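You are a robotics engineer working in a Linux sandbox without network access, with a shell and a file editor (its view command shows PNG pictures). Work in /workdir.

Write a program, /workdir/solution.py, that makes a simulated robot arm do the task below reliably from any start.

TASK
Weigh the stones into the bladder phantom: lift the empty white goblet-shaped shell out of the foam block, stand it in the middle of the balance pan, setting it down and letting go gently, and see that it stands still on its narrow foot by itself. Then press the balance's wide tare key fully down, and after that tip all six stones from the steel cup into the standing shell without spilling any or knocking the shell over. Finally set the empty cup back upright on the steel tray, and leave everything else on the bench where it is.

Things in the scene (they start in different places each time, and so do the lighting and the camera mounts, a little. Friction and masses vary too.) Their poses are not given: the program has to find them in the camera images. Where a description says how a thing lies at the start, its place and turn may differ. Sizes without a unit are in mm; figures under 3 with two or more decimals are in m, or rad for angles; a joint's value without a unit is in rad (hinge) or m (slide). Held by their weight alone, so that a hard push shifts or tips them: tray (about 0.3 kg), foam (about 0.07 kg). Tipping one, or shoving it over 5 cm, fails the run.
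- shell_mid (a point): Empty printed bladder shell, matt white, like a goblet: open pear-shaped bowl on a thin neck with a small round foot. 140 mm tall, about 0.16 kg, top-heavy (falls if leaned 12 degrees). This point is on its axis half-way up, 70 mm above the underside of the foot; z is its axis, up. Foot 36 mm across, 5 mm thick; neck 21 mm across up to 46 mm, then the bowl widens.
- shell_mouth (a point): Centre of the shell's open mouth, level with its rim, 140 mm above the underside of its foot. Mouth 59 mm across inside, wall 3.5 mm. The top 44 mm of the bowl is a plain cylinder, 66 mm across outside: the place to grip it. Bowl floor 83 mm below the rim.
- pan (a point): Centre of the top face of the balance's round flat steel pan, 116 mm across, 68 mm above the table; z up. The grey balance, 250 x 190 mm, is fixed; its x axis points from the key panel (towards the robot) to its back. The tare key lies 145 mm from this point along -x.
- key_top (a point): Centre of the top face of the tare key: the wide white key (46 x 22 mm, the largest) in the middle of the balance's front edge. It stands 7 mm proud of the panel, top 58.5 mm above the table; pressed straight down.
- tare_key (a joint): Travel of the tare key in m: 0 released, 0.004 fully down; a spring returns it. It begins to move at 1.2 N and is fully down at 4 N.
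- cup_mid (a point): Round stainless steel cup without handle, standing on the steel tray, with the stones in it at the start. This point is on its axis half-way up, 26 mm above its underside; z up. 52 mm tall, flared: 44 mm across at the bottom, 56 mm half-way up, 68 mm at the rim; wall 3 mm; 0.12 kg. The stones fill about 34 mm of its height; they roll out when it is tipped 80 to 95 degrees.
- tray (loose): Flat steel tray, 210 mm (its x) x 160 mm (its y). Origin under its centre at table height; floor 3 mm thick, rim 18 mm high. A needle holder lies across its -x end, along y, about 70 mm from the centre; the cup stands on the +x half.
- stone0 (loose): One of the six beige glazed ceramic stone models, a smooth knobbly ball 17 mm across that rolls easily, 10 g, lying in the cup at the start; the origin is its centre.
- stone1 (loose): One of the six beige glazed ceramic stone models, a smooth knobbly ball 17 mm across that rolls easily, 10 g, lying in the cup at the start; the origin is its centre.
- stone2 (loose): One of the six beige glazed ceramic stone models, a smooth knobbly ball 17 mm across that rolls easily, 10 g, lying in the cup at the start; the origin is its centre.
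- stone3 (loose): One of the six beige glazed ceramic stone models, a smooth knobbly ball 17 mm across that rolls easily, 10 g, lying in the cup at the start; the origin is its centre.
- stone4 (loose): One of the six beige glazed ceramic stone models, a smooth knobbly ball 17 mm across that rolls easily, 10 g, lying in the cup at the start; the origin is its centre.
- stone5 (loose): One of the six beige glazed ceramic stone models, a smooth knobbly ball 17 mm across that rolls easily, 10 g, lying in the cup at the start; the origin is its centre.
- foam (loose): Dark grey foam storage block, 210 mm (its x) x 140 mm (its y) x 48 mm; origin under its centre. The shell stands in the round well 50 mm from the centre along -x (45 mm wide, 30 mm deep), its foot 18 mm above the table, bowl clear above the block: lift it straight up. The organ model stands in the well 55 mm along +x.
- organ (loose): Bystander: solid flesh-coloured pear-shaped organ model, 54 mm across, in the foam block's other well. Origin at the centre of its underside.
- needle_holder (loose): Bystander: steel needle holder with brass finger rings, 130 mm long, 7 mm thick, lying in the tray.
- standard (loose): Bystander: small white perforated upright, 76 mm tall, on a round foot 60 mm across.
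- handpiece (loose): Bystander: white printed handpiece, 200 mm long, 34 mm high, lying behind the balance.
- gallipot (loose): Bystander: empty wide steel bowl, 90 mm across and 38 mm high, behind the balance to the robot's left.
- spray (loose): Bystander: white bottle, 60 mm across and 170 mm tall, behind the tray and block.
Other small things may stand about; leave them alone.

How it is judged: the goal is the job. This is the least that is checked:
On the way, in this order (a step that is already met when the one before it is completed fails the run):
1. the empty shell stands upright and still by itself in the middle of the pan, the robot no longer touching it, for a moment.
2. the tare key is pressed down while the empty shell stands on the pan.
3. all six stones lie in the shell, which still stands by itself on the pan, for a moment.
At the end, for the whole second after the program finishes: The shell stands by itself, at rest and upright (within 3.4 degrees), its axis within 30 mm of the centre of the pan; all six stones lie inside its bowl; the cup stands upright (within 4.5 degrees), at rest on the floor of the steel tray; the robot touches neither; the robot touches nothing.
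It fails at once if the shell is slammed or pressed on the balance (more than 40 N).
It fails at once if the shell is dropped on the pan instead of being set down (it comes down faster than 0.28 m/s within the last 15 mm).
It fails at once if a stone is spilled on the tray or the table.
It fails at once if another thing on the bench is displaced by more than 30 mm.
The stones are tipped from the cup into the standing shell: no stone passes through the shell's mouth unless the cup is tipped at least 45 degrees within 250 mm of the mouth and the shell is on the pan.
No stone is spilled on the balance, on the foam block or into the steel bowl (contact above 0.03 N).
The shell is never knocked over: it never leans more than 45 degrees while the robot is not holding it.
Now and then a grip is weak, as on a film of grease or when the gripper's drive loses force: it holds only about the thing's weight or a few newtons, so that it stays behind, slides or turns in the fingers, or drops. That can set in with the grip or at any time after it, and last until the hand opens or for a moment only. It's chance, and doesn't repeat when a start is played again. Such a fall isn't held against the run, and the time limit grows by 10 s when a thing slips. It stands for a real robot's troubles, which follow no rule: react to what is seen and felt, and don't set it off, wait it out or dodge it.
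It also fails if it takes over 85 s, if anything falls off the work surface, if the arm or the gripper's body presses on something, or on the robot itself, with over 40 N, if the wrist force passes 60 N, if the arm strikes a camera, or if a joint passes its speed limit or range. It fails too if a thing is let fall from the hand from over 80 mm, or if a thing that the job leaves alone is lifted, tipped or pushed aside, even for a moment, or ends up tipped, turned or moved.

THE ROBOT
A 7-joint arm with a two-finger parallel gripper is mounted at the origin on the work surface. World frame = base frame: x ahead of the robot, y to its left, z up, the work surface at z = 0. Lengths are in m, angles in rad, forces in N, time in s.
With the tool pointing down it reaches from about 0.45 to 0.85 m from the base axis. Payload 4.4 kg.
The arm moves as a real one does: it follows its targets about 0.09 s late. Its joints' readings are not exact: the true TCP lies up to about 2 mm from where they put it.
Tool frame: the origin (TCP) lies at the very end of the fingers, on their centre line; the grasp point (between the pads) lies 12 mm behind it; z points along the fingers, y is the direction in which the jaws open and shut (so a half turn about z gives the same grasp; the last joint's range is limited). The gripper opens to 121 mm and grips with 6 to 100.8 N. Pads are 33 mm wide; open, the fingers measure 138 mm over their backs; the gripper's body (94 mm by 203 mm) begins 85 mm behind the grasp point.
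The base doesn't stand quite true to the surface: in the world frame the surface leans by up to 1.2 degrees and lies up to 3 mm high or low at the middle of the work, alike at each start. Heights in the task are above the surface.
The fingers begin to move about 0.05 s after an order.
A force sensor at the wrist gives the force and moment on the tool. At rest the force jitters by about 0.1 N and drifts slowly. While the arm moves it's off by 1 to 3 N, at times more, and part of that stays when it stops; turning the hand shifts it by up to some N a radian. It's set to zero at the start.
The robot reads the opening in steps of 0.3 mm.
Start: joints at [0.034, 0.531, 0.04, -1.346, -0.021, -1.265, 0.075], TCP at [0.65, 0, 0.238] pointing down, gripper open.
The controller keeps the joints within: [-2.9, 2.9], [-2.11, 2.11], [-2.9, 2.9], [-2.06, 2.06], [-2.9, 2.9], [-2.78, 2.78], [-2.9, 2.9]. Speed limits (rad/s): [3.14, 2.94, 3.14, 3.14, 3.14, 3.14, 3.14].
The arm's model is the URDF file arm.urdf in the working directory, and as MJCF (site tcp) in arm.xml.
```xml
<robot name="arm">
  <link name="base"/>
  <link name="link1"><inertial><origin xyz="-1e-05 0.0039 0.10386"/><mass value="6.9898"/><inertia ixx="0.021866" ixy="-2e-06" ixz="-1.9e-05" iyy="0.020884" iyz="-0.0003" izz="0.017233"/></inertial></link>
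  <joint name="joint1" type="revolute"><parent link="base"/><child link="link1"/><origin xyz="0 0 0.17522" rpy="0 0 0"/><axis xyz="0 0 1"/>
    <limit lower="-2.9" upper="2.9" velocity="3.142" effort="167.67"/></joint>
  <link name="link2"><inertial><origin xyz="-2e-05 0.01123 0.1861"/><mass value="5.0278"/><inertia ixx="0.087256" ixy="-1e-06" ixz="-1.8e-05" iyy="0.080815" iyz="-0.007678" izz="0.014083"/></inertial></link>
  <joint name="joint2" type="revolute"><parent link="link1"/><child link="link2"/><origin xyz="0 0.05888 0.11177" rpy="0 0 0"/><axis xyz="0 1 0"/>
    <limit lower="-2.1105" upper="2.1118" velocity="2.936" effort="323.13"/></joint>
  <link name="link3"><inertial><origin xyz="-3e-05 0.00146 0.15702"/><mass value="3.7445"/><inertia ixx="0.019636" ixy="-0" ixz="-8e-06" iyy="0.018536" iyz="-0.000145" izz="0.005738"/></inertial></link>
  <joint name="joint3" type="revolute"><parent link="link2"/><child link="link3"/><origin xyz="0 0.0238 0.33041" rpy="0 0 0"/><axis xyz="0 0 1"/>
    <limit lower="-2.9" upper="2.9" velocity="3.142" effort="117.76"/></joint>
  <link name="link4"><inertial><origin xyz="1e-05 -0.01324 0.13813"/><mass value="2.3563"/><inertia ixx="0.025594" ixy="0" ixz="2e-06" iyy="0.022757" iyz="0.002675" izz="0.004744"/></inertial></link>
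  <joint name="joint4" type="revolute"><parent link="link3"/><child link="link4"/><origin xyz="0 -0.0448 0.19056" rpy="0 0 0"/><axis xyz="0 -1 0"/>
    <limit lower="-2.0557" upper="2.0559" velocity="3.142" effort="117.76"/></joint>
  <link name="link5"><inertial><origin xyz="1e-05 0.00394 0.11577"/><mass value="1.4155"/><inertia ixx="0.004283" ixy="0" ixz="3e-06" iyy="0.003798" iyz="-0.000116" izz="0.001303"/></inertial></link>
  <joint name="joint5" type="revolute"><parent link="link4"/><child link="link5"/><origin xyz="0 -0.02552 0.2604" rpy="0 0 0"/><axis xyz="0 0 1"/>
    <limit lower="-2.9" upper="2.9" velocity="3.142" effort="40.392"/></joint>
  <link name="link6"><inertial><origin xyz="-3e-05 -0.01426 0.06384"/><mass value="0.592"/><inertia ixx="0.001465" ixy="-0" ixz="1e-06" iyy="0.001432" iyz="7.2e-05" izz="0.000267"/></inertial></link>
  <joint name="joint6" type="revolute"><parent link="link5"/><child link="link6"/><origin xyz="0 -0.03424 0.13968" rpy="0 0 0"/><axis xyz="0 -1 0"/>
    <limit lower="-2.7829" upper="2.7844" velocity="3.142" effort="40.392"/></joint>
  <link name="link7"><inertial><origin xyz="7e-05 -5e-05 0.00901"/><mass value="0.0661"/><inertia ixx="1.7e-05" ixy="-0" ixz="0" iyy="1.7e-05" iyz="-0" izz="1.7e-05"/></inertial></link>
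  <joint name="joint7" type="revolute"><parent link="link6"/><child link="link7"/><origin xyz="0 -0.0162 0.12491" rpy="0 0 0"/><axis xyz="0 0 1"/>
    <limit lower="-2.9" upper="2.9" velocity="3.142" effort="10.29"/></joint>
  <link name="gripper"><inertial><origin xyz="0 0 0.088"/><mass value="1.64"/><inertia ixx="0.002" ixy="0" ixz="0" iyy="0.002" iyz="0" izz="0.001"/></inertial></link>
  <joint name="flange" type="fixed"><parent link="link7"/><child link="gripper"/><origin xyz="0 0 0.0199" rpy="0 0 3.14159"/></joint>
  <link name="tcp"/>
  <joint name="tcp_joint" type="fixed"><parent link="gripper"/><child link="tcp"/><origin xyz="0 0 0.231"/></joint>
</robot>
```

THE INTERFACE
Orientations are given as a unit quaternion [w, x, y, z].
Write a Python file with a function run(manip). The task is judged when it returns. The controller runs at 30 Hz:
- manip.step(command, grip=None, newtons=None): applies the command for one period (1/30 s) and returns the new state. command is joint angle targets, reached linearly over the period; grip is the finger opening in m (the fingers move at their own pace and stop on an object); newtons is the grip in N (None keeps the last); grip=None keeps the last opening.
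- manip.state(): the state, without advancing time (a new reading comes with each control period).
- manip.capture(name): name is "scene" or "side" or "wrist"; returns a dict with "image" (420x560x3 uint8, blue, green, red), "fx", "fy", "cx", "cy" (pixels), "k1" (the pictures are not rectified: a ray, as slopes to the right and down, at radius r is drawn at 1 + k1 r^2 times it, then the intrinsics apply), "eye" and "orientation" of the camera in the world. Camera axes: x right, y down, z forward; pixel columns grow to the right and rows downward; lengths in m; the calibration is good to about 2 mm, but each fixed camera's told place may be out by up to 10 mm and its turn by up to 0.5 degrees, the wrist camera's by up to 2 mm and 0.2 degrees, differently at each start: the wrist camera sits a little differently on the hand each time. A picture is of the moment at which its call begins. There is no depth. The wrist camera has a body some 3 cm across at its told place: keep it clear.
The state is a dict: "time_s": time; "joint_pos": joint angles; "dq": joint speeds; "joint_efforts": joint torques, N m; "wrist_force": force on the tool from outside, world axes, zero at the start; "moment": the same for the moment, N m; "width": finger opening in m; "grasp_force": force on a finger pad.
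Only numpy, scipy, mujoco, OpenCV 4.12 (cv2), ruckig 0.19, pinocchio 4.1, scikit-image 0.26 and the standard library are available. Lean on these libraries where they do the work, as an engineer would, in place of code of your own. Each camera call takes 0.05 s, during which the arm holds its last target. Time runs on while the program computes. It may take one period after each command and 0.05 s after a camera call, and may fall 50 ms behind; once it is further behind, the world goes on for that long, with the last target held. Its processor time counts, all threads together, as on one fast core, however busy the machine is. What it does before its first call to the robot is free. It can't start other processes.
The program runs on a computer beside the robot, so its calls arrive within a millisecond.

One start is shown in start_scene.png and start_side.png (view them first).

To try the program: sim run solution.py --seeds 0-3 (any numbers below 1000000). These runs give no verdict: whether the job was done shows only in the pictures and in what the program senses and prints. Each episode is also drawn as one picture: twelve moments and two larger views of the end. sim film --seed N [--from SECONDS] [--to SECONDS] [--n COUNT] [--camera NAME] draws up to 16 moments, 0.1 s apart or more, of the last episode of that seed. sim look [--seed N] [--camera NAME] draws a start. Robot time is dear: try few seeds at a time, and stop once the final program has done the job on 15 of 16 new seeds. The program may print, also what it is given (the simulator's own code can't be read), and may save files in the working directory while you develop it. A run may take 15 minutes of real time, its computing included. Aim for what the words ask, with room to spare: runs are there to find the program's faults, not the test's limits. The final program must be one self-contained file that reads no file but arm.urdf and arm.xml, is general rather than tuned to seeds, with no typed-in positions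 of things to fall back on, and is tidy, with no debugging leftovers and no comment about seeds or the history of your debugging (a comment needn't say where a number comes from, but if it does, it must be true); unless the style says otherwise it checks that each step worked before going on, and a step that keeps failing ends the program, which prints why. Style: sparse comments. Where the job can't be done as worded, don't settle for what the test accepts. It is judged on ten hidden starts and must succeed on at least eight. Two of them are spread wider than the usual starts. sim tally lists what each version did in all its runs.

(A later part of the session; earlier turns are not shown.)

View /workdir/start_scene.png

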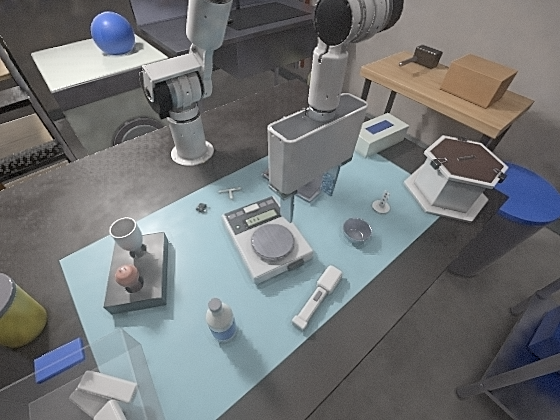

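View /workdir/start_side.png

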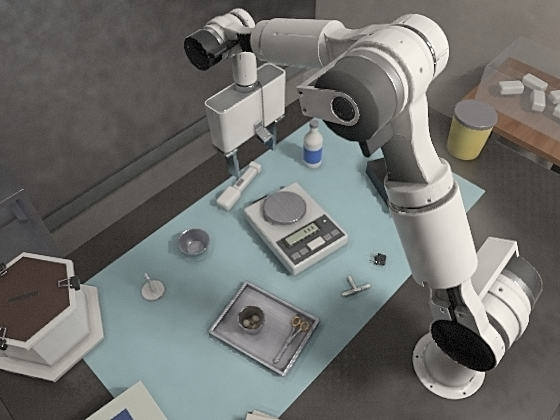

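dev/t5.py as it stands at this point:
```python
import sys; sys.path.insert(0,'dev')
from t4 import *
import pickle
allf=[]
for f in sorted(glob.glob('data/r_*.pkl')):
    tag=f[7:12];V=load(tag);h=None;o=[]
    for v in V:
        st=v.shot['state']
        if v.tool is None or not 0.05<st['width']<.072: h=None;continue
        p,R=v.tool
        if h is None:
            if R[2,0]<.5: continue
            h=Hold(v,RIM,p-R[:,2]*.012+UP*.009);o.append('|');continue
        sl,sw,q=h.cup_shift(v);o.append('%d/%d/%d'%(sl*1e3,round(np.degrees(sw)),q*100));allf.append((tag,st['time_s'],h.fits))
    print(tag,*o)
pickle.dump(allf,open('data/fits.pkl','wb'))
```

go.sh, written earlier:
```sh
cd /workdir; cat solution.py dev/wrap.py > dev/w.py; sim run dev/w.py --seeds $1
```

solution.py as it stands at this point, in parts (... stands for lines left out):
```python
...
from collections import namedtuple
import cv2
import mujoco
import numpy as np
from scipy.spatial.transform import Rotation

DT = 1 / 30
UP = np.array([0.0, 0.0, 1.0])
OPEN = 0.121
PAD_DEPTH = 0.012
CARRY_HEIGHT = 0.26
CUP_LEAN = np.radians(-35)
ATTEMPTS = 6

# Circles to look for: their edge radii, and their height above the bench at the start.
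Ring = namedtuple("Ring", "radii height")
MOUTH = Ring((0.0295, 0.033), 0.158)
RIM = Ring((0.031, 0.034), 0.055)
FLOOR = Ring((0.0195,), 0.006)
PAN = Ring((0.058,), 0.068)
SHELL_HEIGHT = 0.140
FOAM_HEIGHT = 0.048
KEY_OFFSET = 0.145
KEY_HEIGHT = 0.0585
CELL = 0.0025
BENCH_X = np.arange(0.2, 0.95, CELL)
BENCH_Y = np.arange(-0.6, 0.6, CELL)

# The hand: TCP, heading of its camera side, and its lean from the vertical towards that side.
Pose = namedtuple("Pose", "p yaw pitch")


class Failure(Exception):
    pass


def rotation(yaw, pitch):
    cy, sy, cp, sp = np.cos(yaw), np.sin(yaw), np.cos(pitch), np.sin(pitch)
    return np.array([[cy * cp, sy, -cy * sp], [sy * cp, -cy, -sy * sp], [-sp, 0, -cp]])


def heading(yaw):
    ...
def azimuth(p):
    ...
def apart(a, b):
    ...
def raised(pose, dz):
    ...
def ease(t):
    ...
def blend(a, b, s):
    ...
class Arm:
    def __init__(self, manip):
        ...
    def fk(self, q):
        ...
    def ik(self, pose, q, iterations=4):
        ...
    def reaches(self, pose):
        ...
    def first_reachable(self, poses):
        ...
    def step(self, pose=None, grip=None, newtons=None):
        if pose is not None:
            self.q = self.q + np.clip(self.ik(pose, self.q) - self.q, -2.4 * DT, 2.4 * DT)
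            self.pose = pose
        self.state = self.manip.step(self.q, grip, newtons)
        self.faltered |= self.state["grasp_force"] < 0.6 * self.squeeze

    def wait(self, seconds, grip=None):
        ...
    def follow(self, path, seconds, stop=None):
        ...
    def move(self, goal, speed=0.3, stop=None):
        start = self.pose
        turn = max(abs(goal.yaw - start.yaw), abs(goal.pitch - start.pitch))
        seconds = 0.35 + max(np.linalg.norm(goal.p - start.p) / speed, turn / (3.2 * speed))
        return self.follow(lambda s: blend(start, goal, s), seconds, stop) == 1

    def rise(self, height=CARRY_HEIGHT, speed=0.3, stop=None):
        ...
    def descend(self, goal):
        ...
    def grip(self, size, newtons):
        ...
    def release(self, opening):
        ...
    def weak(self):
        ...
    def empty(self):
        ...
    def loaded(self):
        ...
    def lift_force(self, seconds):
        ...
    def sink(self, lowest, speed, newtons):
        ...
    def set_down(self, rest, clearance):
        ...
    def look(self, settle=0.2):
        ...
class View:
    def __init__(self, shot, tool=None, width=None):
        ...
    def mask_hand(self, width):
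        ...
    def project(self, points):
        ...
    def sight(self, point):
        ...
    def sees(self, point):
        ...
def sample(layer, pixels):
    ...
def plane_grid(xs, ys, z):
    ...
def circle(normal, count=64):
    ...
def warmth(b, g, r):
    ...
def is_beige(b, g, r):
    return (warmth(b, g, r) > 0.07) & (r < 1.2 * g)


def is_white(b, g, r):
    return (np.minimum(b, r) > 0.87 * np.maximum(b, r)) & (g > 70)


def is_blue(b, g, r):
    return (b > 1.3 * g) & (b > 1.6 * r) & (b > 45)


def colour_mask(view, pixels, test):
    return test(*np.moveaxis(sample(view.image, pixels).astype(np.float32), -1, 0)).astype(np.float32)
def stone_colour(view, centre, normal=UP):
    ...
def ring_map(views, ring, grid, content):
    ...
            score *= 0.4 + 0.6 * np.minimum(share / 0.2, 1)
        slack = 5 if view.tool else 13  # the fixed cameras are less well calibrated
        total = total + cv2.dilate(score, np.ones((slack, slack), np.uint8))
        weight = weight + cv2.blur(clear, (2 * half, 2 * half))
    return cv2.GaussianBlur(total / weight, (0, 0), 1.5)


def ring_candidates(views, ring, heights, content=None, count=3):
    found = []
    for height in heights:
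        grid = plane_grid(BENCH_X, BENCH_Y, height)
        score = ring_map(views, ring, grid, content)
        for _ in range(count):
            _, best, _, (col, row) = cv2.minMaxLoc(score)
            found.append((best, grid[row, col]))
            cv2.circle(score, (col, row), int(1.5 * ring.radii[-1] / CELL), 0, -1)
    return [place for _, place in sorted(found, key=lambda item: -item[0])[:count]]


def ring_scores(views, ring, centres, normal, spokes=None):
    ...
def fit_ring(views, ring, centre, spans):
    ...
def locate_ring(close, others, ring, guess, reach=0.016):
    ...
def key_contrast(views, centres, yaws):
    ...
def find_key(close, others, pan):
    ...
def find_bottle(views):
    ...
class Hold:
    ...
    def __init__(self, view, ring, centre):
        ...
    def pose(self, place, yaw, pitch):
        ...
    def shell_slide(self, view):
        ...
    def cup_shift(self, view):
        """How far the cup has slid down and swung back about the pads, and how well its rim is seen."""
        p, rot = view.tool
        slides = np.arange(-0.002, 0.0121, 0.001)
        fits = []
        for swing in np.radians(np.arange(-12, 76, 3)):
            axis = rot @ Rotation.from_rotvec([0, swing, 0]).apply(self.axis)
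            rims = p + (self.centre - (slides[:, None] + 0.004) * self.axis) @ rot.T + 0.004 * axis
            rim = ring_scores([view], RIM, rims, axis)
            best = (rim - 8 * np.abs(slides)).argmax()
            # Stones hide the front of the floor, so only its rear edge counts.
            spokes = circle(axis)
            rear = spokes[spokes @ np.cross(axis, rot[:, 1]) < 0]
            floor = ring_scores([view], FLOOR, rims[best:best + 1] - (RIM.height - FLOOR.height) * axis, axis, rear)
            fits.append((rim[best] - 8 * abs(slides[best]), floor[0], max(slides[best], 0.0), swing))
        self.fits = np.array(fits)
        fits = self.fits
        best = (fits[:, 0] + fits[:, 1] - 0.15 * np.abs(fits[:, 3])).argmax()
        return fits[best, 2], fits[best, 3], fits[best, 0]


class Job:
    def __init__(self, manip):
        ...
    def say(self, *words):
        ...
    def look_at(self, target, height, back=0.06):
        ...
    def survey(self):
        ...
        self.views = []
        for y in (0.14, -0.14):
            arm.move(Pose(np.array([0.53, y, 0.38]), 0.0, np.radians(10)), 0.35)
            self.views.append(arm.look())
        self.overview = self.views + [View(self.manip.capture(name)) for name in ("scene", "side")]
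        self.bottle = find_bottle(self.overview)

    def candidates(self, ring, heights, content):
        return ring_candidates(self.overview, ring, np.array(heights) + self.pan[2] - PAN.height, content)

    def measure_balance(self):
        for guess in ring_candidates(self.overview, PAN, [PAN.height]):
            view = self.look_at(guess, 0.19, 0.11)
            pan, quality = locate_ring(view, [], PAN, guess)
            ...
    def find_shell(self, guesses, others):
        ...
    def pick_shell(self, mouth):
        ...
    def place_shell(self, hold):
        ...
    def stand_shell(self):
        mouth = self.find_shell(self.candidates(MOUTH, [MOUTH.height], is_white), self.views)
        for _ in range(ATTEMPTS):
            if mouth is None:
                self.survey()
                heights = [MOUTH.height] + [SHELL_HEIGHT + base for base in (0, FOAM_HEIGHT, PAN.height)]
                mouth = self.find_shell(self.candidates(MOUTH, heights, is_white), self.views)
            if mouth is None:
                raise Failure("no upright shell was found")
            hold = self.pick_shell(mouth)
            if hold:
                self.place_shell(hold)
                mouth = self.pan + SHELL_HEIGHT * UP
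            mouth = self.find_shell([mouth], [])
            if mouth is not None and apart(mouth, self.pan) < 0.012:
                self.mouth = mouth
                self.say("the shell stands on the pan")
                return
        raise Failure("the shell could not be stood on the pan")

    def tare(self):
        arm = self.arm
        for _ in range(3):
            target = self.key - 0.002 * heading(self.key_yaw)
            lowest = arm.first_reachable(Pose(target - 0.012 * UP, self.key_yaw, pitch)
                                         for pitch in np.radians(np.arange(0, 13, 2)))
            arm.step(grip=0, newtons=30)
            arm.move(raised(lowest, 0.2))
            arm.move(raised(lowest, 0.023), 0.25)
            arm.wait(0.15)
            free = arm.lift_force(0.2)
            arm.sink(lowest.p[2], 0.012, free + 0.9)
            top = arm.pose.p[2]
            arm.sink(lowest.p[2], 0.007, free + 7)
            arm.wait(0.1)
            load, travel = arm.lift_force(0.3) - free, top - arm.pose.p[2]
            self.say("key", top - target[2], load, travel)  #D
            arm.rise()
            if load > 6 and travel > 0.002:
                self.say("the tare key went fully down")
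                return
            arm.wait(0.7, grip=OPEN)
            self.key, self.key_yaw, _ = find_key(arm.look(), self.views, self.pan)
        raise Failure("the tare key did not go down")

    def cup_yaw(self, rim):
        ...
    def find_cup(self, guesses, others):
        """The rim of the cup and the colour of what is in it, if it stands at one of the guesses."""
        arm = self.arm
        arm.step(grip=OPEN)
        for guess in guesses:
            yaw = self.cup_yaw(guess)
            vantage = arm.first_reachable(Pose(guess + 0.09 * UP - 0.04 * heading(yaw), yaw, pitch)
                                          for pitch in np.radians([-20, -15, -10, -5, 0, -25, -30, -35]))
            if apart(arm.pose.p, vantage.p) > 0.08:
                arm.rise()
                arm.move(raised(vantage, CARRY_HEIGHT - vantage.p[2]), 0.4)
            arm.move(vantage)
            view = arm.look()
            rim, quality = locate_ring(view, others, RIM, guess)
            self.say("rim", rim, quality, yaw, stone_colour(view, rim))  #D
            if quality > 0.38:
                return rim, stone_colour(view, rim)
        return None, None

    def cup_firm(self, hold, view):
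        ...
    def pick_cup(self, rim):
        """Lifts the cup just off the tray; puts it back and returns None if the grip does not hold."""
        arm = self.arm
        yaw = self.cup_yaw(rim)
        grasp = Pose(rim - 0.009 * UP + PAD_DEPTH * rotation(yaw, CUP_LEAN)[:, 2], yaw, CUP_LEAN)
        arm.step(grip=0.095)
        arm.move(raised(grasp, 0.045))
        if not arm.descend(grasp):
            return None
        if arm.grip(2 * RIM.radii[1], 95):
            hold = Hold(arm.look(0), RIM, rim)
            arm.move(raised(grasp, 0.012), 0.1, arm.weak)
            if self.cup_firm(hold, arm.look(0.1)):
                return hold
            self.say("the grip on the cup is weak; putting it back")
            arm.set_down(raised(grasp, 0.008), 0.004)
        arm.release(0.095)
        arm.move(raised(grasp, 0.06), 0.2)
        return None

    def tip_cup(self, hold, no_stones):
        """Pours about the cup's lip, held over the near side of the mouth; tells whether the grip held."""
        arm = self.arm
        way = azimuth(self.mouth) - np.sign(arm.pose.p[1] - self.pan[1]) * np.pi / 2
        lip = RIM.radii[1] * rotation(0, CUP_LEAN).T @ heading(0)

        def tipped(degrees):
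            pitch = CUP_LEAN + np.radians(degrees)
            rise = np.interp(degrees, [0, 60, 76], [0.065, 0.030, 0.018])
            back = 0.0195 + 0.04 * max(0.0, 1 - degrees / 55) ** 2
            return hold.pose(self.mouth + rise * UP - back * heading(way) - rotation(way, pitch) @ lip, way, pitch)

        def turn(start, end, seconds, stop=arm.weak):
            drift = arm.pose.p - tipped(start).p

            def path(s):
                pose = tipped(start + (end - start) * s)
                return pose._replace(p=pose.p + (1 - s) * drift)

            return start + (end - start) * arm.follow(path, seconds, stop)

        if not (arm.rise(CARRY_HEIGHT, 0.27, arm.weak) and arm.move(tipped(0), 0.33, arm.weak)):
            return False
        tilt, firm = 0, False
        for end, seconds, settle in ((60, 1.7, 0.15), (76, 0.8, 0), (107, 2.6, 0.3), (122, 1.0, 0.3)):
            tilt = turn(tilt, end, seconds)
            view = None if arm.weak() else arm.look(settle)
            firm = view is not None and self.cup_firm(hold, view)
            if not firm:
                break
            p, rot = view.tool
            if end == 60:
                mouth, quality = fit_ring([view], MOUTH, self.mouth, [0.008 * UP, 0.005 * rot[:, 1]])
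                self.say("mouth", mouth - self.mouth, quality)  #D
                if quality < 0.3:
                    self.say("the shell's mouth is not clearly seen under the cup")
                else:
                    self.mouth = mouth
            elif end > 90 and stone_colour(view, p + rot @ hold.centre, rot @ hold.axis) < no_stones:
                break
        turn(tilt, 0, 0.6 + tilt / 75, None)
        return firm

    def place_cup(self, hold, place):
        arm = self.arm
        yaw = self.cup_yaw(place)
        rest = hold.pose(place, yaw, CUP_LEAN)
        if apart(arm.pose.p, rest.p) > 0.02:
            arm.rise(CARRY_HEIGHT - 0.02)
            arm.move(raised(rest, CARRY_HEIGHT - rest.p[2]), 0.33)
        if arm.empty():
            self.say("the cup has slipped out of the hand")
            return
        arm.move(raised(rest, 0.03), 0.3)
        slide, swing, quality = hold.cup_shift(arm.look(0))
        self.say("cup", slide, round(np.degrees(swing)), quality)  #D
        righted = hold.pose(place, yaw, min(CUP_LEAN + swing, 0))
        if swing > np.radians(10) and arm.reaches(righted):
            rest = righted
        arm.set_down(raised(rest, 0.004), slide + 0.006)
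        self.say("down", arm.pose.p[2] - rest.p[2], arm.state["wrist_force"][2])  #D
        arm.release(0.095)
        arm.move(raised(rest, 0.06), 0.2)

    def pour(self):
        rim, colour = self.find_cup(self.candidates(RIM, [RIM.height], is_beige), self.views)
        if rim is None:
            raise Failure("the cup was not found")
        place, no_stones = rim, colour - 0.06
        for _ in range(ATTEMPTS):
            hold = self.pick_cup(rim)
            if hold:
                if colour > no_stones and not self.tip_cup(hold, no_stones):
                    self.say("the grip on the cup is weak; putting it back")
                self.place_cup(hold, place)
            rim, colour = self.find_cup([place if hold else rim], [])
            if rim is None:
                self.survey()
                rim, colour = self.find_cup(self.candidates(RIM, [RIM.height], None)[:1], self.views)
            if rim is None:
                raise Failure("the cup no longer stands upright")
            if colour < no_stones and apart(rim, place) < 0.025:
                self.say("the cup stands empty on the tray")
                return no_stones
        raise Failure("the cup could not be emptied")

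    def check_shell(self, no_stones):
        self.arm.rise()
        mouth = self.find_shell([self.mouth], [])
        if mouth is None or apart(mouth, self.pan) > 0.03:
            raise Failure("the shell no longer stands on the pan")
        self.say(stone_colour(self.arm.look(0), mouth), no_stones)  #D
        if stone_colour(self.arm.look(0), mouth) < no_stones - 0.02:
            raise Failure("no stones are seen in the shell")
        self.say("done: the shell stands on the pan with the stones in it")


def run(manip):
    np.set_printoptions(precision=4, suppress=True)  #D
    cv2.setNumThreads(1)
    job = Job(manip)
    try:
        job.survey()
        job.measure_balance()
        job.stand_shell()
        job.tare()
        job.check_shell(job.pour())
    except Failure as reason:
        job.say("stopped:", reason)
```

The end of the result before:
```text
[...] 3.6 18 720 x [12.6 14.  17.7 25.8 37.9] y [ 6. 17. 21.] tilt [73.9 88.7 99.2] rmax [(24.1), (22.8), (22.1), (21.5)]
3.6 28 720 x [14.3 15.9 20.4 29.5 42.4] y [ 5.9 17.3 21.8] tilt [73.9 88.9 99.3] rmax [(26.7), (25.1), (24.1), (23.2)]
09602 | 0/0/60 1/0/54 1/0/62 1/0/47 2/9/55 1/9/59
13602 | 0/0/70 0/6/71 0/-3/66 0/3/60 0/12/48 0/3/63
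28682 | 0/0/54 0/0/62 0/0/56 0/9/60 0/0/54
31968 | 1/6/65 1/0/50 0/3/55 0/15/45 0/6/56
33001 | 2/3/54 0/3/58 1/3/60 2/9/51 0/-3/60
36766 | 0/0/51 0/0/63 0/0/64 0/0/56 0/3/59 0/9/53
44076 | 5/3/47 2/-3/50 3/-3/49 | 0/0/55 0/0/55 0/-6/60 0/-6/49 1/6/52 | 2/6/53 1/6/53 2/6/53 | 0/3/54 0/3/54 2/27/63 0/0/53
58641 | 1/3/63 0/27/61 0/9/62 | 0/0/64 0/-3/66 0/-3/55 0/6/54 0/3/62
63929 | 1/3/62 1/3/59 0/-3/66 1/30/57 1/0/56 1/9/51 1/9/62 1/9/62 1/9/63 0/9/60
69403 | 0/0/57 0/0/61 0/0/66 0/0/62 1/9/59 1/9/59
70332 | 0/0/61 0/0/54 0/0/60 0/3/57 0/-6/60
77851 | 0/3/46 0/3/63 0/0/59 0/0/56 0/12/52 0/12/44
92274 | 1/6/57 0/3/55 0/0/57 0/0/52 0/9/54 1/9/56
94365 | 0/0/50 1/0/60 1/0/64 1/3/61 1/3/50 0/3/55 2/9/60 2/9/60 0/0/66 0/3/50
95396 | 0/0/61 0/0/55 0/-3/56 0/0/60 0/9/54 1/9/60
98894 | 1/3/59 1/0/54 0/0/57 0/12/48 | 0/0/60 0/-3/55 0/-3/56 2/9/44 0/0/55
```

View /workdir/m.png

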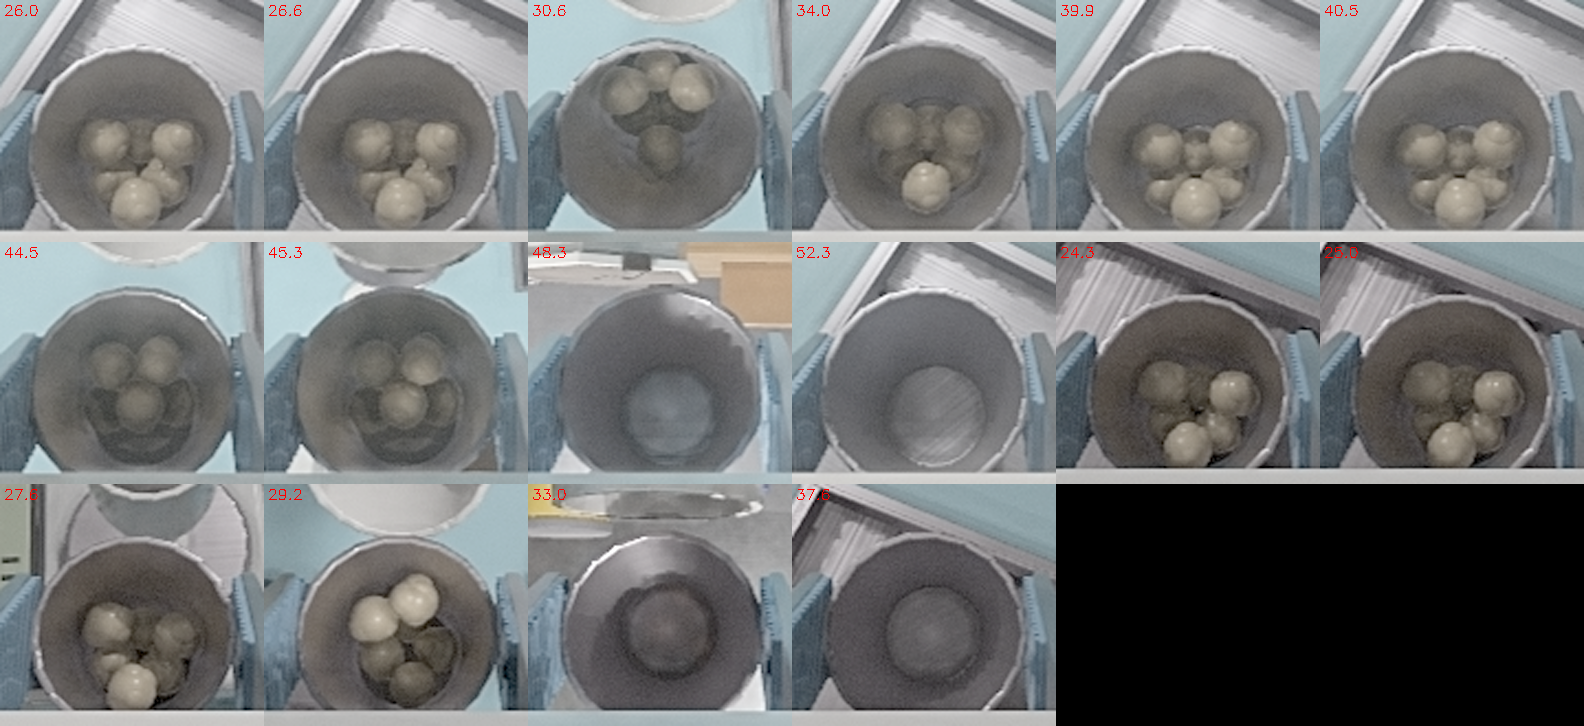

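```bash
cd /workdir; python - <<'E'
import pickle,numpy as np
np.set_printoptions(precision=2,suppress=True,linewidth=220)
A=pickle.load(open('data/fits.pkl','rb'));R=[]
for tag,t,f in A:
    n=f[:,3]<np.radians(16)
    R.append((f[~n,:2].sum(1).max()-f[n,:2].sum(1).max(),f[n,1].max(),f[~n,1].max(),tag,round(t,1)))
for r in sorted(R)[-8:]: print(np.array(r[:3]),r[3:])
print('low nominal floor')
for r in sorted(R,key=lambda r:r[1])[:8]: print(np.array(r[:3]),r[3:])
E
```

```text
[0.01 0.36 0.34] ('44076', 54.5)
[0.02 0.27 0.27] ('44076', 25.1)
[0.03 0.25 0.29] ('98894', 43.9)
[0.03 0.33 0.32] ('44076', 27.7)
[0.05 0.33 0.39] ('44076', 71.8)
[0.08 0.13 0.32] ('58641', 30.6)
[0.08 0.32 0.36] ('44076', 67.7)
[0.1  0.31 0.46] ('63929', 35.1)
low nominal floor
[0.08 0.13 0.32] ('58641', 30.6)
[0.01 0.24 0.27] ('44076', 30.2)
[0.03 0.25 0.29] ('98894', 43.9)
[0.01 0.25 0.27] ('31968', 37.6)
[-0.15  0.26  0.26] ('58641', 52.3)
[-0.07  0.26  0.36] ('13602', 29.8)
[-0.05  0.27  0.28] ('98894', 31.1)
[0.02 0.27 0.27] ('44076', 25.1)
```

```bash
cd /workdir; python - <<'E'
s=open('solution.py').read()
def rep(a,b):
    global s
    assert s.count(a)==1,(a,s.count(a)); s=s.replace(a,b)
def between(a,b,new):
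    global s
    i=s.index(a);j=s.index(b,i);s=s[:i]+new+s[j:]
between("        self.fits = np","\n\nclass Job",'''        rim, floor, slide, swing = np.array(fits).T
        scores = rim + floor - 0.15 * np.abs(swing)
        small = swing < np.radians(16)
        if floor[small].max() > 0.19 and rim[small].max() > rim.max() - 0.1:
            scores *= small
        best = scores.argmax()
        return slide[best], swing[best], rim[best]
''')
between('''        lip = RIM.radii[1] * rot''','''        def turn''','''
        def tipped(degrees):
            lip = RIM.radii[1] * np.cos(np.radians(min(degrees, 97)))
            early = max(0.0, 1 - degrees / 60) ** 2
            rim = self.mouth + (POUR_HEIGHT + 0.01 * early) * UP - (POUR_BACK + lip + 0.035 * early) * heading(way)
            return hold.pose(rim, way, CUP_LEAN + np.radians(degrees))

''')
rep("ATTEMPTS = 6","POUR_HEIGHT = 0.059  # rim centre over the mouth: a cup that swings in the fingers misses the shell\nPOUR_BACK = 0.023  # lip short of the mouth's centre, as the stones fly forwards\nATTEMPTS = 6")
rep("(107, 2.6, 0.3)","(107, 3.0, 0.3)")
rep('''"""Pours about the cup's lip, held over the near side of the mouth; tells whether the grip held."""''','''"""Pours over the near side of the mouth; returns what cut the pour short, if anything."""''')
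between("        if not (arm.rise(CARRY_HEIGHT, 0.27","    def place_cup",'''        if not (arm.rise(CARRY_HEIGHT, 0.27, arm.weak) and arm.move(tipped(0), 0.33, arm.weak)):
            return WEAK_GRIP
        tilt, trouble = 0, None
        for end, seconds, settle in ((60, 1.7, 0.15), (76, 0.8, 0), (107, 3.0, 0.3), (122, 1.0, 0.3)):
            tilt = turn(tilt, end, seconds)
            view = None if arm.weak() else arm.look(settle)
            if view is None or not self.cup_firm(hold, view):
                trouble = WEAK_GRIP
                break
            p, rot = view.tool
            if end == 60:
                mouth, quality = fit_ring([view], MOUTH, self.mouth, [0.008 * UP, 0.005 * rot[:, 1]])
                self.say("mouth", mouth - self.mouth, quality)  #D
                if quality < 0.3:
                    trouble = NO_MOUTH
                    break
                self.mouth = mouth
            elif end > 90 and stone_colour(view, p + rot @ hold.centre, rot @ hold.axis) < no_stones:
                break
        turn(tilt, 0, 0.6 + tilt / 75, None)
        return trouble

''')
rep('''

class Failure''','''
WEAK_GRIP = "the grip on the cup is weak"
NO_MOUTH = "the shell's mouth is not seen under the cup"


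class Failure''')
rep('''self.say("the grip on the cup is weak; putting it back")
            arm.set_down''','''self.say(WEAK_GRIP + "; putting it back")
            arm.set_down''')
rep('''                if colour > no_stones and not self.tip_cup(hold, no_stones):
                    self.say("the grip on the cup is weak; putting it back")
                self.place_cup(hold, place)
''','''                trouble = self.tip_cup(hold, no_stones) if colour > no_stones else None
                if trouble:
                    self.say(trouble + "; putting it back")
                self.place_cup(hold, place)
                if trouble == NO_MOUTH:
                    self.check_shell()
''')
rep("[RIM.height], None)[:1]","[RIM.height], is_steel)[:1]")
rep("def is_blue",'''def is_steel(b, g, r):
    return (r < 1.2 * g) & (b < 1.15 * r)


def is_blue''')
between("    def check_shell","def run(",'''    def check_shell(self):
        self.arm.rise()
        self.mouth = self.find_shell([self.mouth], [])
        if self.mouth is None or apart(self.mouth, self.pan) > 0.03:
            raise Failure("the shell no longer stands on the pan")

    def check_result(self, no_stones):
        self.check_shell()
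        colour = stone_colour(self.arm.look(0), self.mouth)
        self.say(colour, no_stones)  #D
        if colour < no_stones - 0.02:
            raise Failure("no stones are seen in the shell")
        self.say("done: the shell stands on the pan with stones in it")


''')
rep("job.check_shell(job.pour())","job.check_result(job.pour())")
rep("def ring_candidates(views, ring, heights, content=None, count=3):","def ring_candidates(views, ring, heights, content=None, least=0.0, count=3):")
rep('''    return [place for _, place in sorted(found, key=lambda item: -item[0])[:count]]''','''    return [place for score, place in sorted(found, key=lambda item: -item[0])[:count] if score > least]''')
rep('''ring, heights, content):
        return ring_candidates(self.overview, ring, np.array(heights) + self.pan[2] - PAN.height, content)''','''ring, heights, content, least=0.0):
        return ring_candidates(self.overview, ring, np.array(heights) + self.pan[2] - PAN.height, content, least)''')
rep("heights, is_white), self.views)","heights, is_white, 0.45), self.views)")
rep("np.arange(0, 13, 2)","np.arange(0, 15, 2)")
rep("if quality > 0.38:","if quality > 0.4:")
open('solution.py','w').write(s)
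E
cat > dev/mock.py <<'E'
import sys; sys.path.insert(0,'.')
import solution as S, numpy as np
from solution import *
np.set_printoptions(precision=3,suppress=True,linewidth=200)
rng=np.random.default_rng(1)
class M:
    def __init__(s): s.st=dict(joint_pos=np.array([0.034, 0.531, 0.04, -1.346, -0.021, -1.265, 0.075]),time_s=0,width=.065,grasp_force=100,wrist_force=np.zeros(3))
    def state(s): return s.st
    def step(s,q,g=None,n=None):
        s.v=np.abs(q-s.st['joint_pos']).max()*30; s.st=dict(s.st,joint_pos=q.copy(),time_s=s.st['time_s']+DT);return s.st
class V: pass
class A(Arm):
    worst=(0,);vmax=(0,);j6=0
    def step(s,pose=None,grip=None,newtons=None):
        super().step(pose,grip,newtons)
        if pose is not None:
            e=np.linalg.norm(s.fk(s.q)[0]-pose.p)*1e3;s.worst=max(s.worst,(round(e,1),s.phase,round(s.state['time_s'],1)));s.vmax=max(s.vmax,(round(s.manip.v,2),s.phase))
            s.j6=max(s.j6,abs(s.q[5]))
    def look(s,settle=.2): v=V();v.tool=s.fk(s.q);return v
S.Arm=A
S.fit_ring=lambda v,r,c,sp:(c,1);S.locate_ring=lambda c,o,r,g,reach=0:(g,1);S.stone_colour=lambda *a:.1
Hold.shell_slide=lambda s,v:0;Hold.cup_shift=lambda s,v:(0,0,1);Job.say=lambda *a:0
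bad=0
for i in range(150):
    j=Job(M());a=j.arm;side=rng.choice([-1,1]);u=rng.uniform
    j.pan=np.array([u(.565,.69),u(-.09,.09),.062]);j.key_yaw=u(-.45,.45);j.key=j.pan-.145*heading(j.key_yaw)-.0095*UP
    m=np.array([u(.3,.58),side*u(.22,.46),.155]);c=np.array([u(.38,.68),-side*u(.17,.45),.05]);j.bottle=np.array([u(.7,.8),-u(.2,.35),0]);j.views=[]
    try:
        a.phase='survey'
        for y in (.14,-.14): a.move(Pose(np.array([0.53, y, 0.38]), 0.0, np.radians(10)), 0.35)
        j.look_at(j.pan,.19,.11)
        a.phase='shell';j.find_shell([m],[]);h=j.pick_shell(m);a.phase='place';j.place_shell(h);j.mouth=j.find_shell([j.pan+.14*UP],[])
        a.phase='tare';lf=a.lift_force;it=iter([0,10]);a.lift_force=lambda t:next(it);sk=a.sink
        def sink(l,v,n):
            for _ in range(3): a.step(raised(a.pose,-.0018))
        a.sink=sink;j.tare();a.lift_force=lf;a.sink=sk
        a.phase='findcup';j.find_cup([c],[]);a.phase='pick';h=j.pick_cup(c);a.phase='tip';j.tip_cup(h,0);a.phase='back';j.place_cup(h,c);j.find_cup([c],[]);a.phase='end';j.check_shell()
        r=''
    except Failure as e: r=a.phase+str(e)
    if r or a.worst[0]>1.5 or a.vmax[0]>2.35: bad+=1;print(j.pan[:2],m[:2],c[:2],a.worst,a.vmax,round(a.j6,2),r)
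print(bad)
E
python dev/mock.py | sed 's/np.float64//g'; python dev/t5.py 2>&1 | tail -3
```

```text
[ 0.684 -0.064] [ 0.387 -0.322] [0.628 0.285] ((0.0), 'tip', 34.7) ((2.4), 'findcup') 1.89 
[0.659 0.007] [0.521 0.293] [ 0.516 -0.208] ((0.0), 'tip', 33.5) ((2.4), 'findcup') 1.86 
[0.686 0.003] [ 0.475 -0.406] [0.564 0.427] ((1.5), 'pick', 21.4) ((2.4), 'pick') 1.89 
[0.583 0.058] [ 0.52  -0.266] [0.621 0.224] ((0.0), 'tip', 33.5) ((2.4), 'findcup') 1.87 
[0.68  0.059] [ 0.485 -0.279] [0.611 0.229] ((0.0), 'tip', 34.0) ((2.4), 'findcup') 1.89 
[ 0.668 -0.06 ] [0.389 0.386] [ 0.434 -0.281] ((0.0), 'tip', 34.5) ((2.4), 'findcup') 1.86 
[0.608 0.008] [ 0.579 -0.278] [0.457 0.19 ] ((0.0), 'tip', 33.0) ((2.4), 'findcup') 1.87 
[ 0.621 -0.024] [0.357 0.288] [ 0.474 -0.258] ((0.0), 'tip', 34.0) ((2.4), 'findcup') 1.84 
[0.664 0.047] [0.557 0.386] [ 0.53  -0.192] ((0.0), 'tip', 33.8) ((2.4), 'findcup') 1.86 
[0.582 0.001] [0.383 0.405] [ 0.538 -0.212] ((0.0), 'tip', 34.2) ((2.4), 'end') 1.83 
[0.643 0.035] [ 0.387 -0.315] [0.662 0.226] ((2.3), 'pick', 20.8) ((2.4), 'pick') 1.88 
[ 0.62  -0.052] [ 0.305 -0.293] [0.68  0.243] ((0.2), 'pick', 21.0) ((2.4), 'pick') 1.88 
[ 0.644 -0.025] [ 0.307 -0.327] [0.492 0.304] ((0.0), 'tip', 34.5) ((2.4), 'findcup') 1.88 
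[0.574 0.083] [0.517 0.347] [ 0.563 -0.179] ((0.0), 'tip', 33.7) ((2.4), 'findcup') 1.83 
[ 0.636 -0.061] [ 0.343 -0.342] [0.423 0.371] ((0.0), 'tip', 35.0) ((2.4), 'findcup') 1.88 
[ 0.682 -0.086] [ 0.401 -0.242] [0.56  0.243] ((0.0), 'tip', 33.4) ((2.4), 'findcup') 1.9 
[ 0.575 -0.051] [ 0.43  -0.432] [0.475 0.176] ((0.0), 'tip', 33.7) ((2.4), 'findcup') 1.86 
[0.681 0.022] [ 0.332 -0.332] [0.408 0.347] ((0.0), 'tip', 34.9) ((2.4), 'findcup') 1.89 
[0.663 0.075] [0.494 0.259] [ 0.387 -0.188] ((0.0), 'tip', 33.4) ((2.4), 'findcup') 1.86 
[0.637 0.084] [ 0.534 -0.233] [0.496 0.327] ((0.0), 'tip', 33.5) ((2.4), 'findcup') 1.88 
[0.615 0.08 ] [ 0.464 -0.236] [0.396 0.229] ((0.0), 'tip', 33.9) ((2.4), 'findcup') 1.88 
[ 0.611 -0.079] [ 0.313 -0.236] [0.404 0.246] ((0.0), 'tip', 33.9) ((2.4), 'findcup') 1.88 
[ 0.595 -0.001] [ 0.434 -0.35 ] [0.444 0.388] ((0.0), 'tip', 34.3) ((2.4), 'findcup') 1.87 
[0.683 0.056] [0.355 0.335] [ 0.496 -0.342] ((0.0), 'tip', 35.0) ((2.36), 'pick') 1.87 
[0.683 0.083] [0.378 0.391] [ 0.445 -0.26 ] ((0.0), 'tip', 34.7) ((2.4), 'findcup') 1.87 
[0.609 0.085] [ 0.472 -0.229] [0.408 0.229] ((0.0), 'tip', 33.7) ((2.4), 'findcup') 1.88 
[0.571 0.033] [ 0.417 -0.39 ] [0.472 0.314] ((0.0), 'tip', 34.2) ((2.4), 'findcup') 1.86 
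[ 0.578 -0.019] [ 0.456 -0.358] [0.419 0.37 ] ((0.0), 'tip', 34.1) ((2.4), 'findcup') 1.86 
[ 0.678 -0.072] [0.428 0.434] [ 0.506 -0.244] ((0.0), 'tip', 34.7) ((2.4), 'findcup') 1.86 
[0.681 0.067] [0.522 0.382] [ 0.506 -0.177] ((0.0), 'tip', 34.1) ((2.4), 'findcup') 1.86 
[ 0.576 -0.034] [0.509 0.306] [ 0.406 -0.274] ((0.0), 'tip', 33.6) ((2.4), 'findcup') 1.83 
[0.652 0.007] [ 0.505 -0.318] [0.525 0.302] ((0.0), 'tip', 34.0) ((2.4), 'findcup') 1.89 
[0.618 0.006] [ 0.467 -0.34 ] [0.504 0.362] ((0.0), 'tip', 34.1) ((2.4), 'findcup') 1.88 
[ 0.581 -0.031] [ 0.57  -0.458] [0.393 0.401] ((0.0), 'tip', 35.2) ((2.4), 'findcup') 1.87 
[0.587 0.058] [0.478 0.305] [ 0.444 -0.219] ((0.0), 'tip', 33.4) ((2.4), 'findcup') 1.83 
[ 0.688 -0.02 ] [ 0.35  -0.417] [0.481 0.363] ((0.0), 'tip', 35.1) ((2.4), 'findcup') 1.9 
[ 0.613 -0.047] [ 0.516 -0.448] [0.448 0.216] ((0.0), 'tip', 33.8) ((2.4), 'findcup') 1.88 
[ 0.627 -0.072] [ 0.521 -0.46 ] [0.523 0.253] ((0.0), 'tip', 34.0) ((2.4), 'findcup') 1.88 
[0.631 0.054] [0.574 0.308] [ 0.455 -0.201] ((0.0), 'tip', 33.1) ((2.4), 'findcup') 1.85 
[ 0.595 -0.037] [0.401 0.289] [ 0.596 -0.207] ((0.0), 'tip', 33.8) ((2.4), 'end') 1.83 
[ 0.665 -0.03 ] [0.331 0.327] [ 0.413 -0.322] ((0.0), 'tip', 34.7) ((2.4), 'findcup') 1.86 
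[ 0.674 -0.041] [ 0.559 -0.231] [0.626 0.236] ((0.0), 'tip', 33.0) ((2.4), 'findcup') 1.89 
[ 0.603 -0.027] [0.569 0.413] [ 0.519 -0.244] ((0.0), 'tip', 34.3) ((2.4), 'findcup') 1.84 
[ 0.67  -0.088] [0.465 0.433] [ 0.531 -0.192] ((0.0), 'tip', 34.4) ((2.4), 'findcup') 1.86 
[ 0.626 -0.08 ] [0.508 0.453] [ 0.382 -0.292] ((0.0), 'tip', 34.6) ((2.4), 'findcup') 1.85 
[ 0.608 -0.083] [0.526 0.365] [ 0.445 -0.365] ((0.0), 'tip', 34.5) ((2.4), 'findcup') 1.84 
[ 0.569 -0.057] [0.312 0.246] [ 0.536 -0.241] ((0.0), 'tip', 33.8) ((2.4), 'findcup') 1.82 
[0.672 0.065] [ 0.499 -0.425] [0.425 0.226] ((0.0), 'tip', 34.8) ((2.4), 'findcup') 1.89 
[ 0.611 -0.087] [ 0.313 -0.279] [0.445 0.262] ((0.0), 'tip', 33.8) ((2.4), 'findcup') 1.88 
[ 0.651 -0.029] [ 0.541 -0.293] [0.392 0.385] ((0.0), 'tip', 34.3) ((2.4), 'findcup') 1.89 
[0.635 0.032] [0.541 0.318] [ 0.424 -0.173] ((0.0), 'tip', 33.6) ((2.4), 'findcup') 1.85 
[ 0.675 -0.03 ] [0.435 0.298] [ 0.616 -0.185] ((0.0), 'tip', 33.8) ((2.4), 'findcup') 1.86 
[ 0.67  -0.008] [0.328 0.288] [ 0.666 -0.354] ((0.0), 'tip', 34.4) ((2.4), 'findcup') 1.86 
[0.688 0.073] [ 0.317 -0.365] [0.455 0.23 ] ((0.0), 'tip', 35.0) ((2.4), 'findcup') 1.9 
[ 0.621 -0.079] [ 0.542 -0.293] [0.477 0.34 ] ((0.0), 'tip', 33.4) ((2.4), 'findcup') 1.88 
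[ 0.601 -0.005] [0.402 0.274] [ 0.414 -0.328] ((0.0), 'tip', 33.9) ((2.4), 'findcup') 1.83 
[ 0.654 -0.002] [0.563 0.276] [ 0.501 -0.247] ((0.0), 'tip', 33.4) ((2.4), 'findcup') 1.85 
[0.644 0.09 ] [ 0.411 -0.436] [0.385 0.255] ((0.0), 'tip', 35.3) ((2.4), 'findcup') 1.88 
[ 0.671 -0.028] [0.549 0.239] [ 0.637 -0.258] ((0.0), 'tip', 33.5) ((2.4), 'findcup') 1.86 
[0.656 0.003] [0.367 0.389] [ 0.44  -0.327] ((0.0), 'tip', 35.0) ((2.4), 'findcup') 1.86 
[ 0.597 -0.068] [0.313 0.276] [ 0.547 -0.289] ((0.0), 'tip', 34.4) ((2.4), 'findcup') 1.84 
[0.623 0.054] [0.311 0.336] [ 0.436 -0.409] ((0.0), 'tip', 35.2) ((2.38), 'pick') 1.84 
[0.651 0.057] [0.364 0.399] [ 0.668 -0.234] ((0.0), 'tip', 34.8) ((2.36), 'findcup') 1.85 
[ 0.64  -0.071] [0.495 0.418] [ 0.571 -0.332] ((0.0), 'tip', 34.9) ((2.4), 'findcup') 1.85 
[0.681 0.056] [ 0.515 -0.276] [0.651 0.248] ((2.6), 'pick', 20.5) ((2.4), 'pick') 1.89 
[ 0.607 -0.003] [ 0.374 -0.432] [0.659 0.214] ((3.1), 'pick', 21.1) ((2.4), 'pick') 1.87 
[0.669 0.029] [ 0.521 -0.365] [0.443 0.392] ((0.0), 'tip', 34.6) ((2.37), 'findcup') 1.89 
[0.584 0.046] [ 0.452 -0.321] [0.579 0.188] ((0.0), 'tip', 33.7) ((2.4), 'findcup') 1.87 
[ 0.642 -0.086] [0.479 0.336] [ 0.514 -0.211] ((0.0), 'tip', 33.9) ((2.4), 'end') 1.85 
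[0.641 0.086] [ 0.35  -0.229] [0.611 0.193] ((0.0), 'tip', 33.9) ((2.4), 'findcup') 1.88 
[0.657 0.08 ] [0.435 0.4  ] [ 0.441 -0.196] ((0.0), 'tip', 34.3) ((2.4), 'findcup') 1.86 
[ 0.59  -0.087] [0.39  0.275] [ 0.44  -0.302] ((0.0), 'tip', 33.8) ((2.4), 'findcup') 1.83 
[0.634 0.033] [ 0.452 -0.373] [0.628 0.35 ] ((0.4), 'pick', 21.2) ((2.4), 'pick') 1.88 
[ 0.681 -0.002] [0.543 0.246] [ 0.521 -0.195] ((0.0), 'tip', 33.1) ((2.4), 'findcup') 1.86 
[ 0.67  -0.006] [0.545 0.322] [ 0.386 -0.245] ((0.0), 'tip', 34.0) ((2.4), 'findcup') 1.86 
[ 0.602 -0.029] [ 0.383 -0.297] [0.519 0.269] ((0.0), 'tip', 33.5) ((2.4), 'findcup') 1.87 
[ 0.567 -0.061] [ 0.399 -0.306] [0.605 0.374] ((1.0), 'pick', 20.4) ((2.4), 'pick') 1.86 
[ 0.66  -0.006] [0.55  0.327] [ 0.508 -0.212] ((0.0), 'tip', 33.6) ((2.4), 'findcup') 1.86 
[0.601 0.01 ] [0.484 0.274] [ 0.52  -0.171] ((0.0), 'tip', 33.2) ((2.4), 'findcup') 1.84 
[0.672 0.067] [ 0.575 -0.352] [0.436 0.195] ((0.0), 'tip', 34.2) ((2.4), 'findcup') 1.89 
[0.663 0.029] [0.346 0.396] [ 0.381 -0.355] ((0.0), 'tip', 35.2) ((2.4), 'findcup') 1.86 
[0.678 0.077] [0.364 0.333] [ 0.484 -0.203] ((0.0), 'tip', 34.1) ((2.4), 'findcup') 1.86 
[ 0.595 -0.02 ] [ 0.482 -0.355] [0.61  0.173] ((0.0), 'tip', 33.4) ((2.4), 'findcup') 1.87 
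[0.637 0.058] [0.404 0.317] [ 0.534 -0.268] ((0.0), 'tip', 34.6) ((2.4), 'findcup') 1.85 
[ 0.604 -0.074] [ 0.462 -0.24 ] [0.518 0.325] ((0.0), 'tip', 33.2) ((2.4), 'findcup') 1.87 
[0.662 0.04 ] [ 0.432 -0.397] [0.63  0.239] ((0.0), 'tip', 34.5) ((2.4), 'end') 1.89 
[ 0.675 -0.026] [0.436 0.451] [ 0.423 -0.324] ((0.0), 'tip', 35.1) ((2.4), 'findcup') 1.86 
[0.573 0.018] [0.395 0.453] [ 0.412 -0.368] ((0.0), 'tip', 35.1) ((2.4), 'findcup') 1.82 
88
    sl,sw,q=h.cup_shift(v);o.append('%d/%d/%d'%(sl*1e3,round(np.degrees(sw)),q*100));allf.append((tag,st['time_s'],h.fits))
                                                                                                                   ^^^^^^
AttributeError: 'Hold' object has no attribute 'fits'
```

```bash
cd /workdir; python - <<'E'
s=open('solution.py').read()
a='''        return self.follow(lambda s: blend(start, goal, s), seconds, stop) == 1'''
b='''        joints = [self.q]
        for s in np.linspace(0.2, 1, 5):
            joints.append(self.ik(blend(start, goal, s), joints[-1]))
        seconds = max(seconds, 5 * np.abs(np.diff(joints, axis=0)).max())
'''+a
assert a in s
s=s.replace(a,b).replace("-2.4 * DT, 2.4 * DT","-2.5 * DT, 2.5 * DT")
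open('solution.py','w').write(s)
E
sed -i 's/>2.35/>2.1/' dev/mock.py; python dev/mock.py | sed 's/np.float64//g' | tail -12
sed -i 's/;allf.append((tag,st\[.time_s.\],h.fits))//' dev/t5.py; python dev/t5.py
sh dev/go.sh 15 "[(2,7.9,99,0)]" | cut -c1-130
```

```text
0
09602 | 0/0/60 1/0/54 1/0/62 1/0/47 2/9/55 1/9/59
13602 | 0/0/70 0/6/71 0/-3/66 0/3/60 0/12/48 0/3/63
28682 | 0/0/54 0/0/62 0/0/56 0/9/60 0/0/54
31968 | 1/6/65 1/0/50 0/3/55 0/15/45 0/6/56
33001 | 2/3/54 0/3/58 1/3/60 2/9/51 0/-3/60
36766 | 0/0/51 0/0/63 0/0/64 0/0/56 0/3/59 0/9/53
44076 | 5/3/47 2/-3/50 3/-3/49 | 0/0/55 0/0/55 0/-6/60 0/-6/49 1/6/52 | 2/6/53 1/6/53 2/6/53 | 0/3/54 0/3/54 1/0/59 0/0/53
58641 | 1/3/63 0/27/61 0/9/62 | 0/0/64 0/-3/66 0/-3/55 0/6/54 0/3/62
63929 | 1/3/62 1/3/59 0/-3/66 2/9/62 1/0/56 1/9/51 1/9/62 1/9/62 1/9/63 0/9/60
69403 | 0/0/57 0/0/61 0/0/66 0/0/62 1/9/59 1/9/59
70332 | 0/0/61 0/0/54 0/0/60 0/3/57 0/-6/60
77851 | 0/3/46 0/3/63 0/0/59 0/0/56 0/12/52 0/12/44
92274 | 1/6/57 0/3/55 0/0/57 0/0/52 0/9/54 1/9/56
94365 | 0/0/50 1/0/60 1/0/64 1/3/61 1/3/50 0/3/55 2/9/60 2/9/60 0/0/66 0/3/50
95396 | 0/0/61 0/0/55 0/-3/56 0/0/60 0/9/54 1/9/60
98894 | 1/3/59 1/0/54 0/0/57 0/12/48 | 0/0/60 0/-3/55 0/-3/56 2/9/44 0/0/55
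seed 15: ran (72.46 s, 0.17 s of it while the program computed)
  peaks (): {'wrist_N': 15.14, 'joint_speed': 0.59}
  printed:
      4.0 s: pan [0.6209 0.0209 0.0635] 0.7447 key [0.4797 0.0553 0.054 ] -0.2443 96.2339
      5.5 s: mouth [ 0.4532 -0.3075  0.1521] 0.8082
     13.9 s: felt -0.0009 0.0 9.5787
     16.4 s: mouth [0.6211 0.0187 0.2026] 0.6761
     16.7 s: the shell stands on the pan
     20.5 s: key 0.0026 14.8715 0.0039
     21.6 s: the tare key went fully down
     23.9 s: rim [0.4584 0.394  0.0563] 0.5745 -0.4361 0.1011
     26.4 s: cup 0.001 0 0.6290
     26.4 s: the grip on the cup is weak; putting it back
     29.0 s: rim [0.4587 0.3972 0.0563] 0.5827 -0.4418 0.1030
     31.5 s: cup 0.0 0 0.6637
     31.5 s: the grip on the cup is weak; putting it back
     34.2 s: rim [0.4602 0.3998 0.0563] 0.5843 -0.4382 0.1024
     37.0 s: cup 0.0 0 0.6051
     41.7 s: the grip on the cup is weak; putting it back
     44.1 s: cup 0.0 9 0.5731
     45.8 s: down 0.0015 9.3383
     48.0 s: rim [0.4608 0.3939 0.0563] 0.5907 -0.4418 0.0972
     50.7 s: cup 0.0 0 0.5893
     55.2 s: cup 0.0 0 0.5570
     55.2 s: mouth [ 0.0016  0.     -0.0034] 0.5874
     56.0 s: cup 0.0 0 0.6007
     59.4 s: cup 0.0 9 0.4409
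     63.8 s: cup 0.0 0 0.5272
     65.8 s: down -0.0013 7.0222
     68.0 s: rim [0.4601 0.3939 0.0563] 0.5801 -0.4418 -0.0089
     68.0 s: the cup stands empty on the tray
     70.7 s: mouth [0.6208 0.019  0.1991] 0.6666
     71.1 s: 0.0979 0.0411
     71.1 s: done: the shell stands on the pan with stones in it
    log 98894
    WEAK 47 [(26.06, 39.8, 65.8), (26.09, 12.5, 65.2), (26.18, 3.1, 65.8)] (40.52, 22.4, 64.9)
seed 15 drawn, picture: /workdir/pics/film_26_15.png
1 run
```

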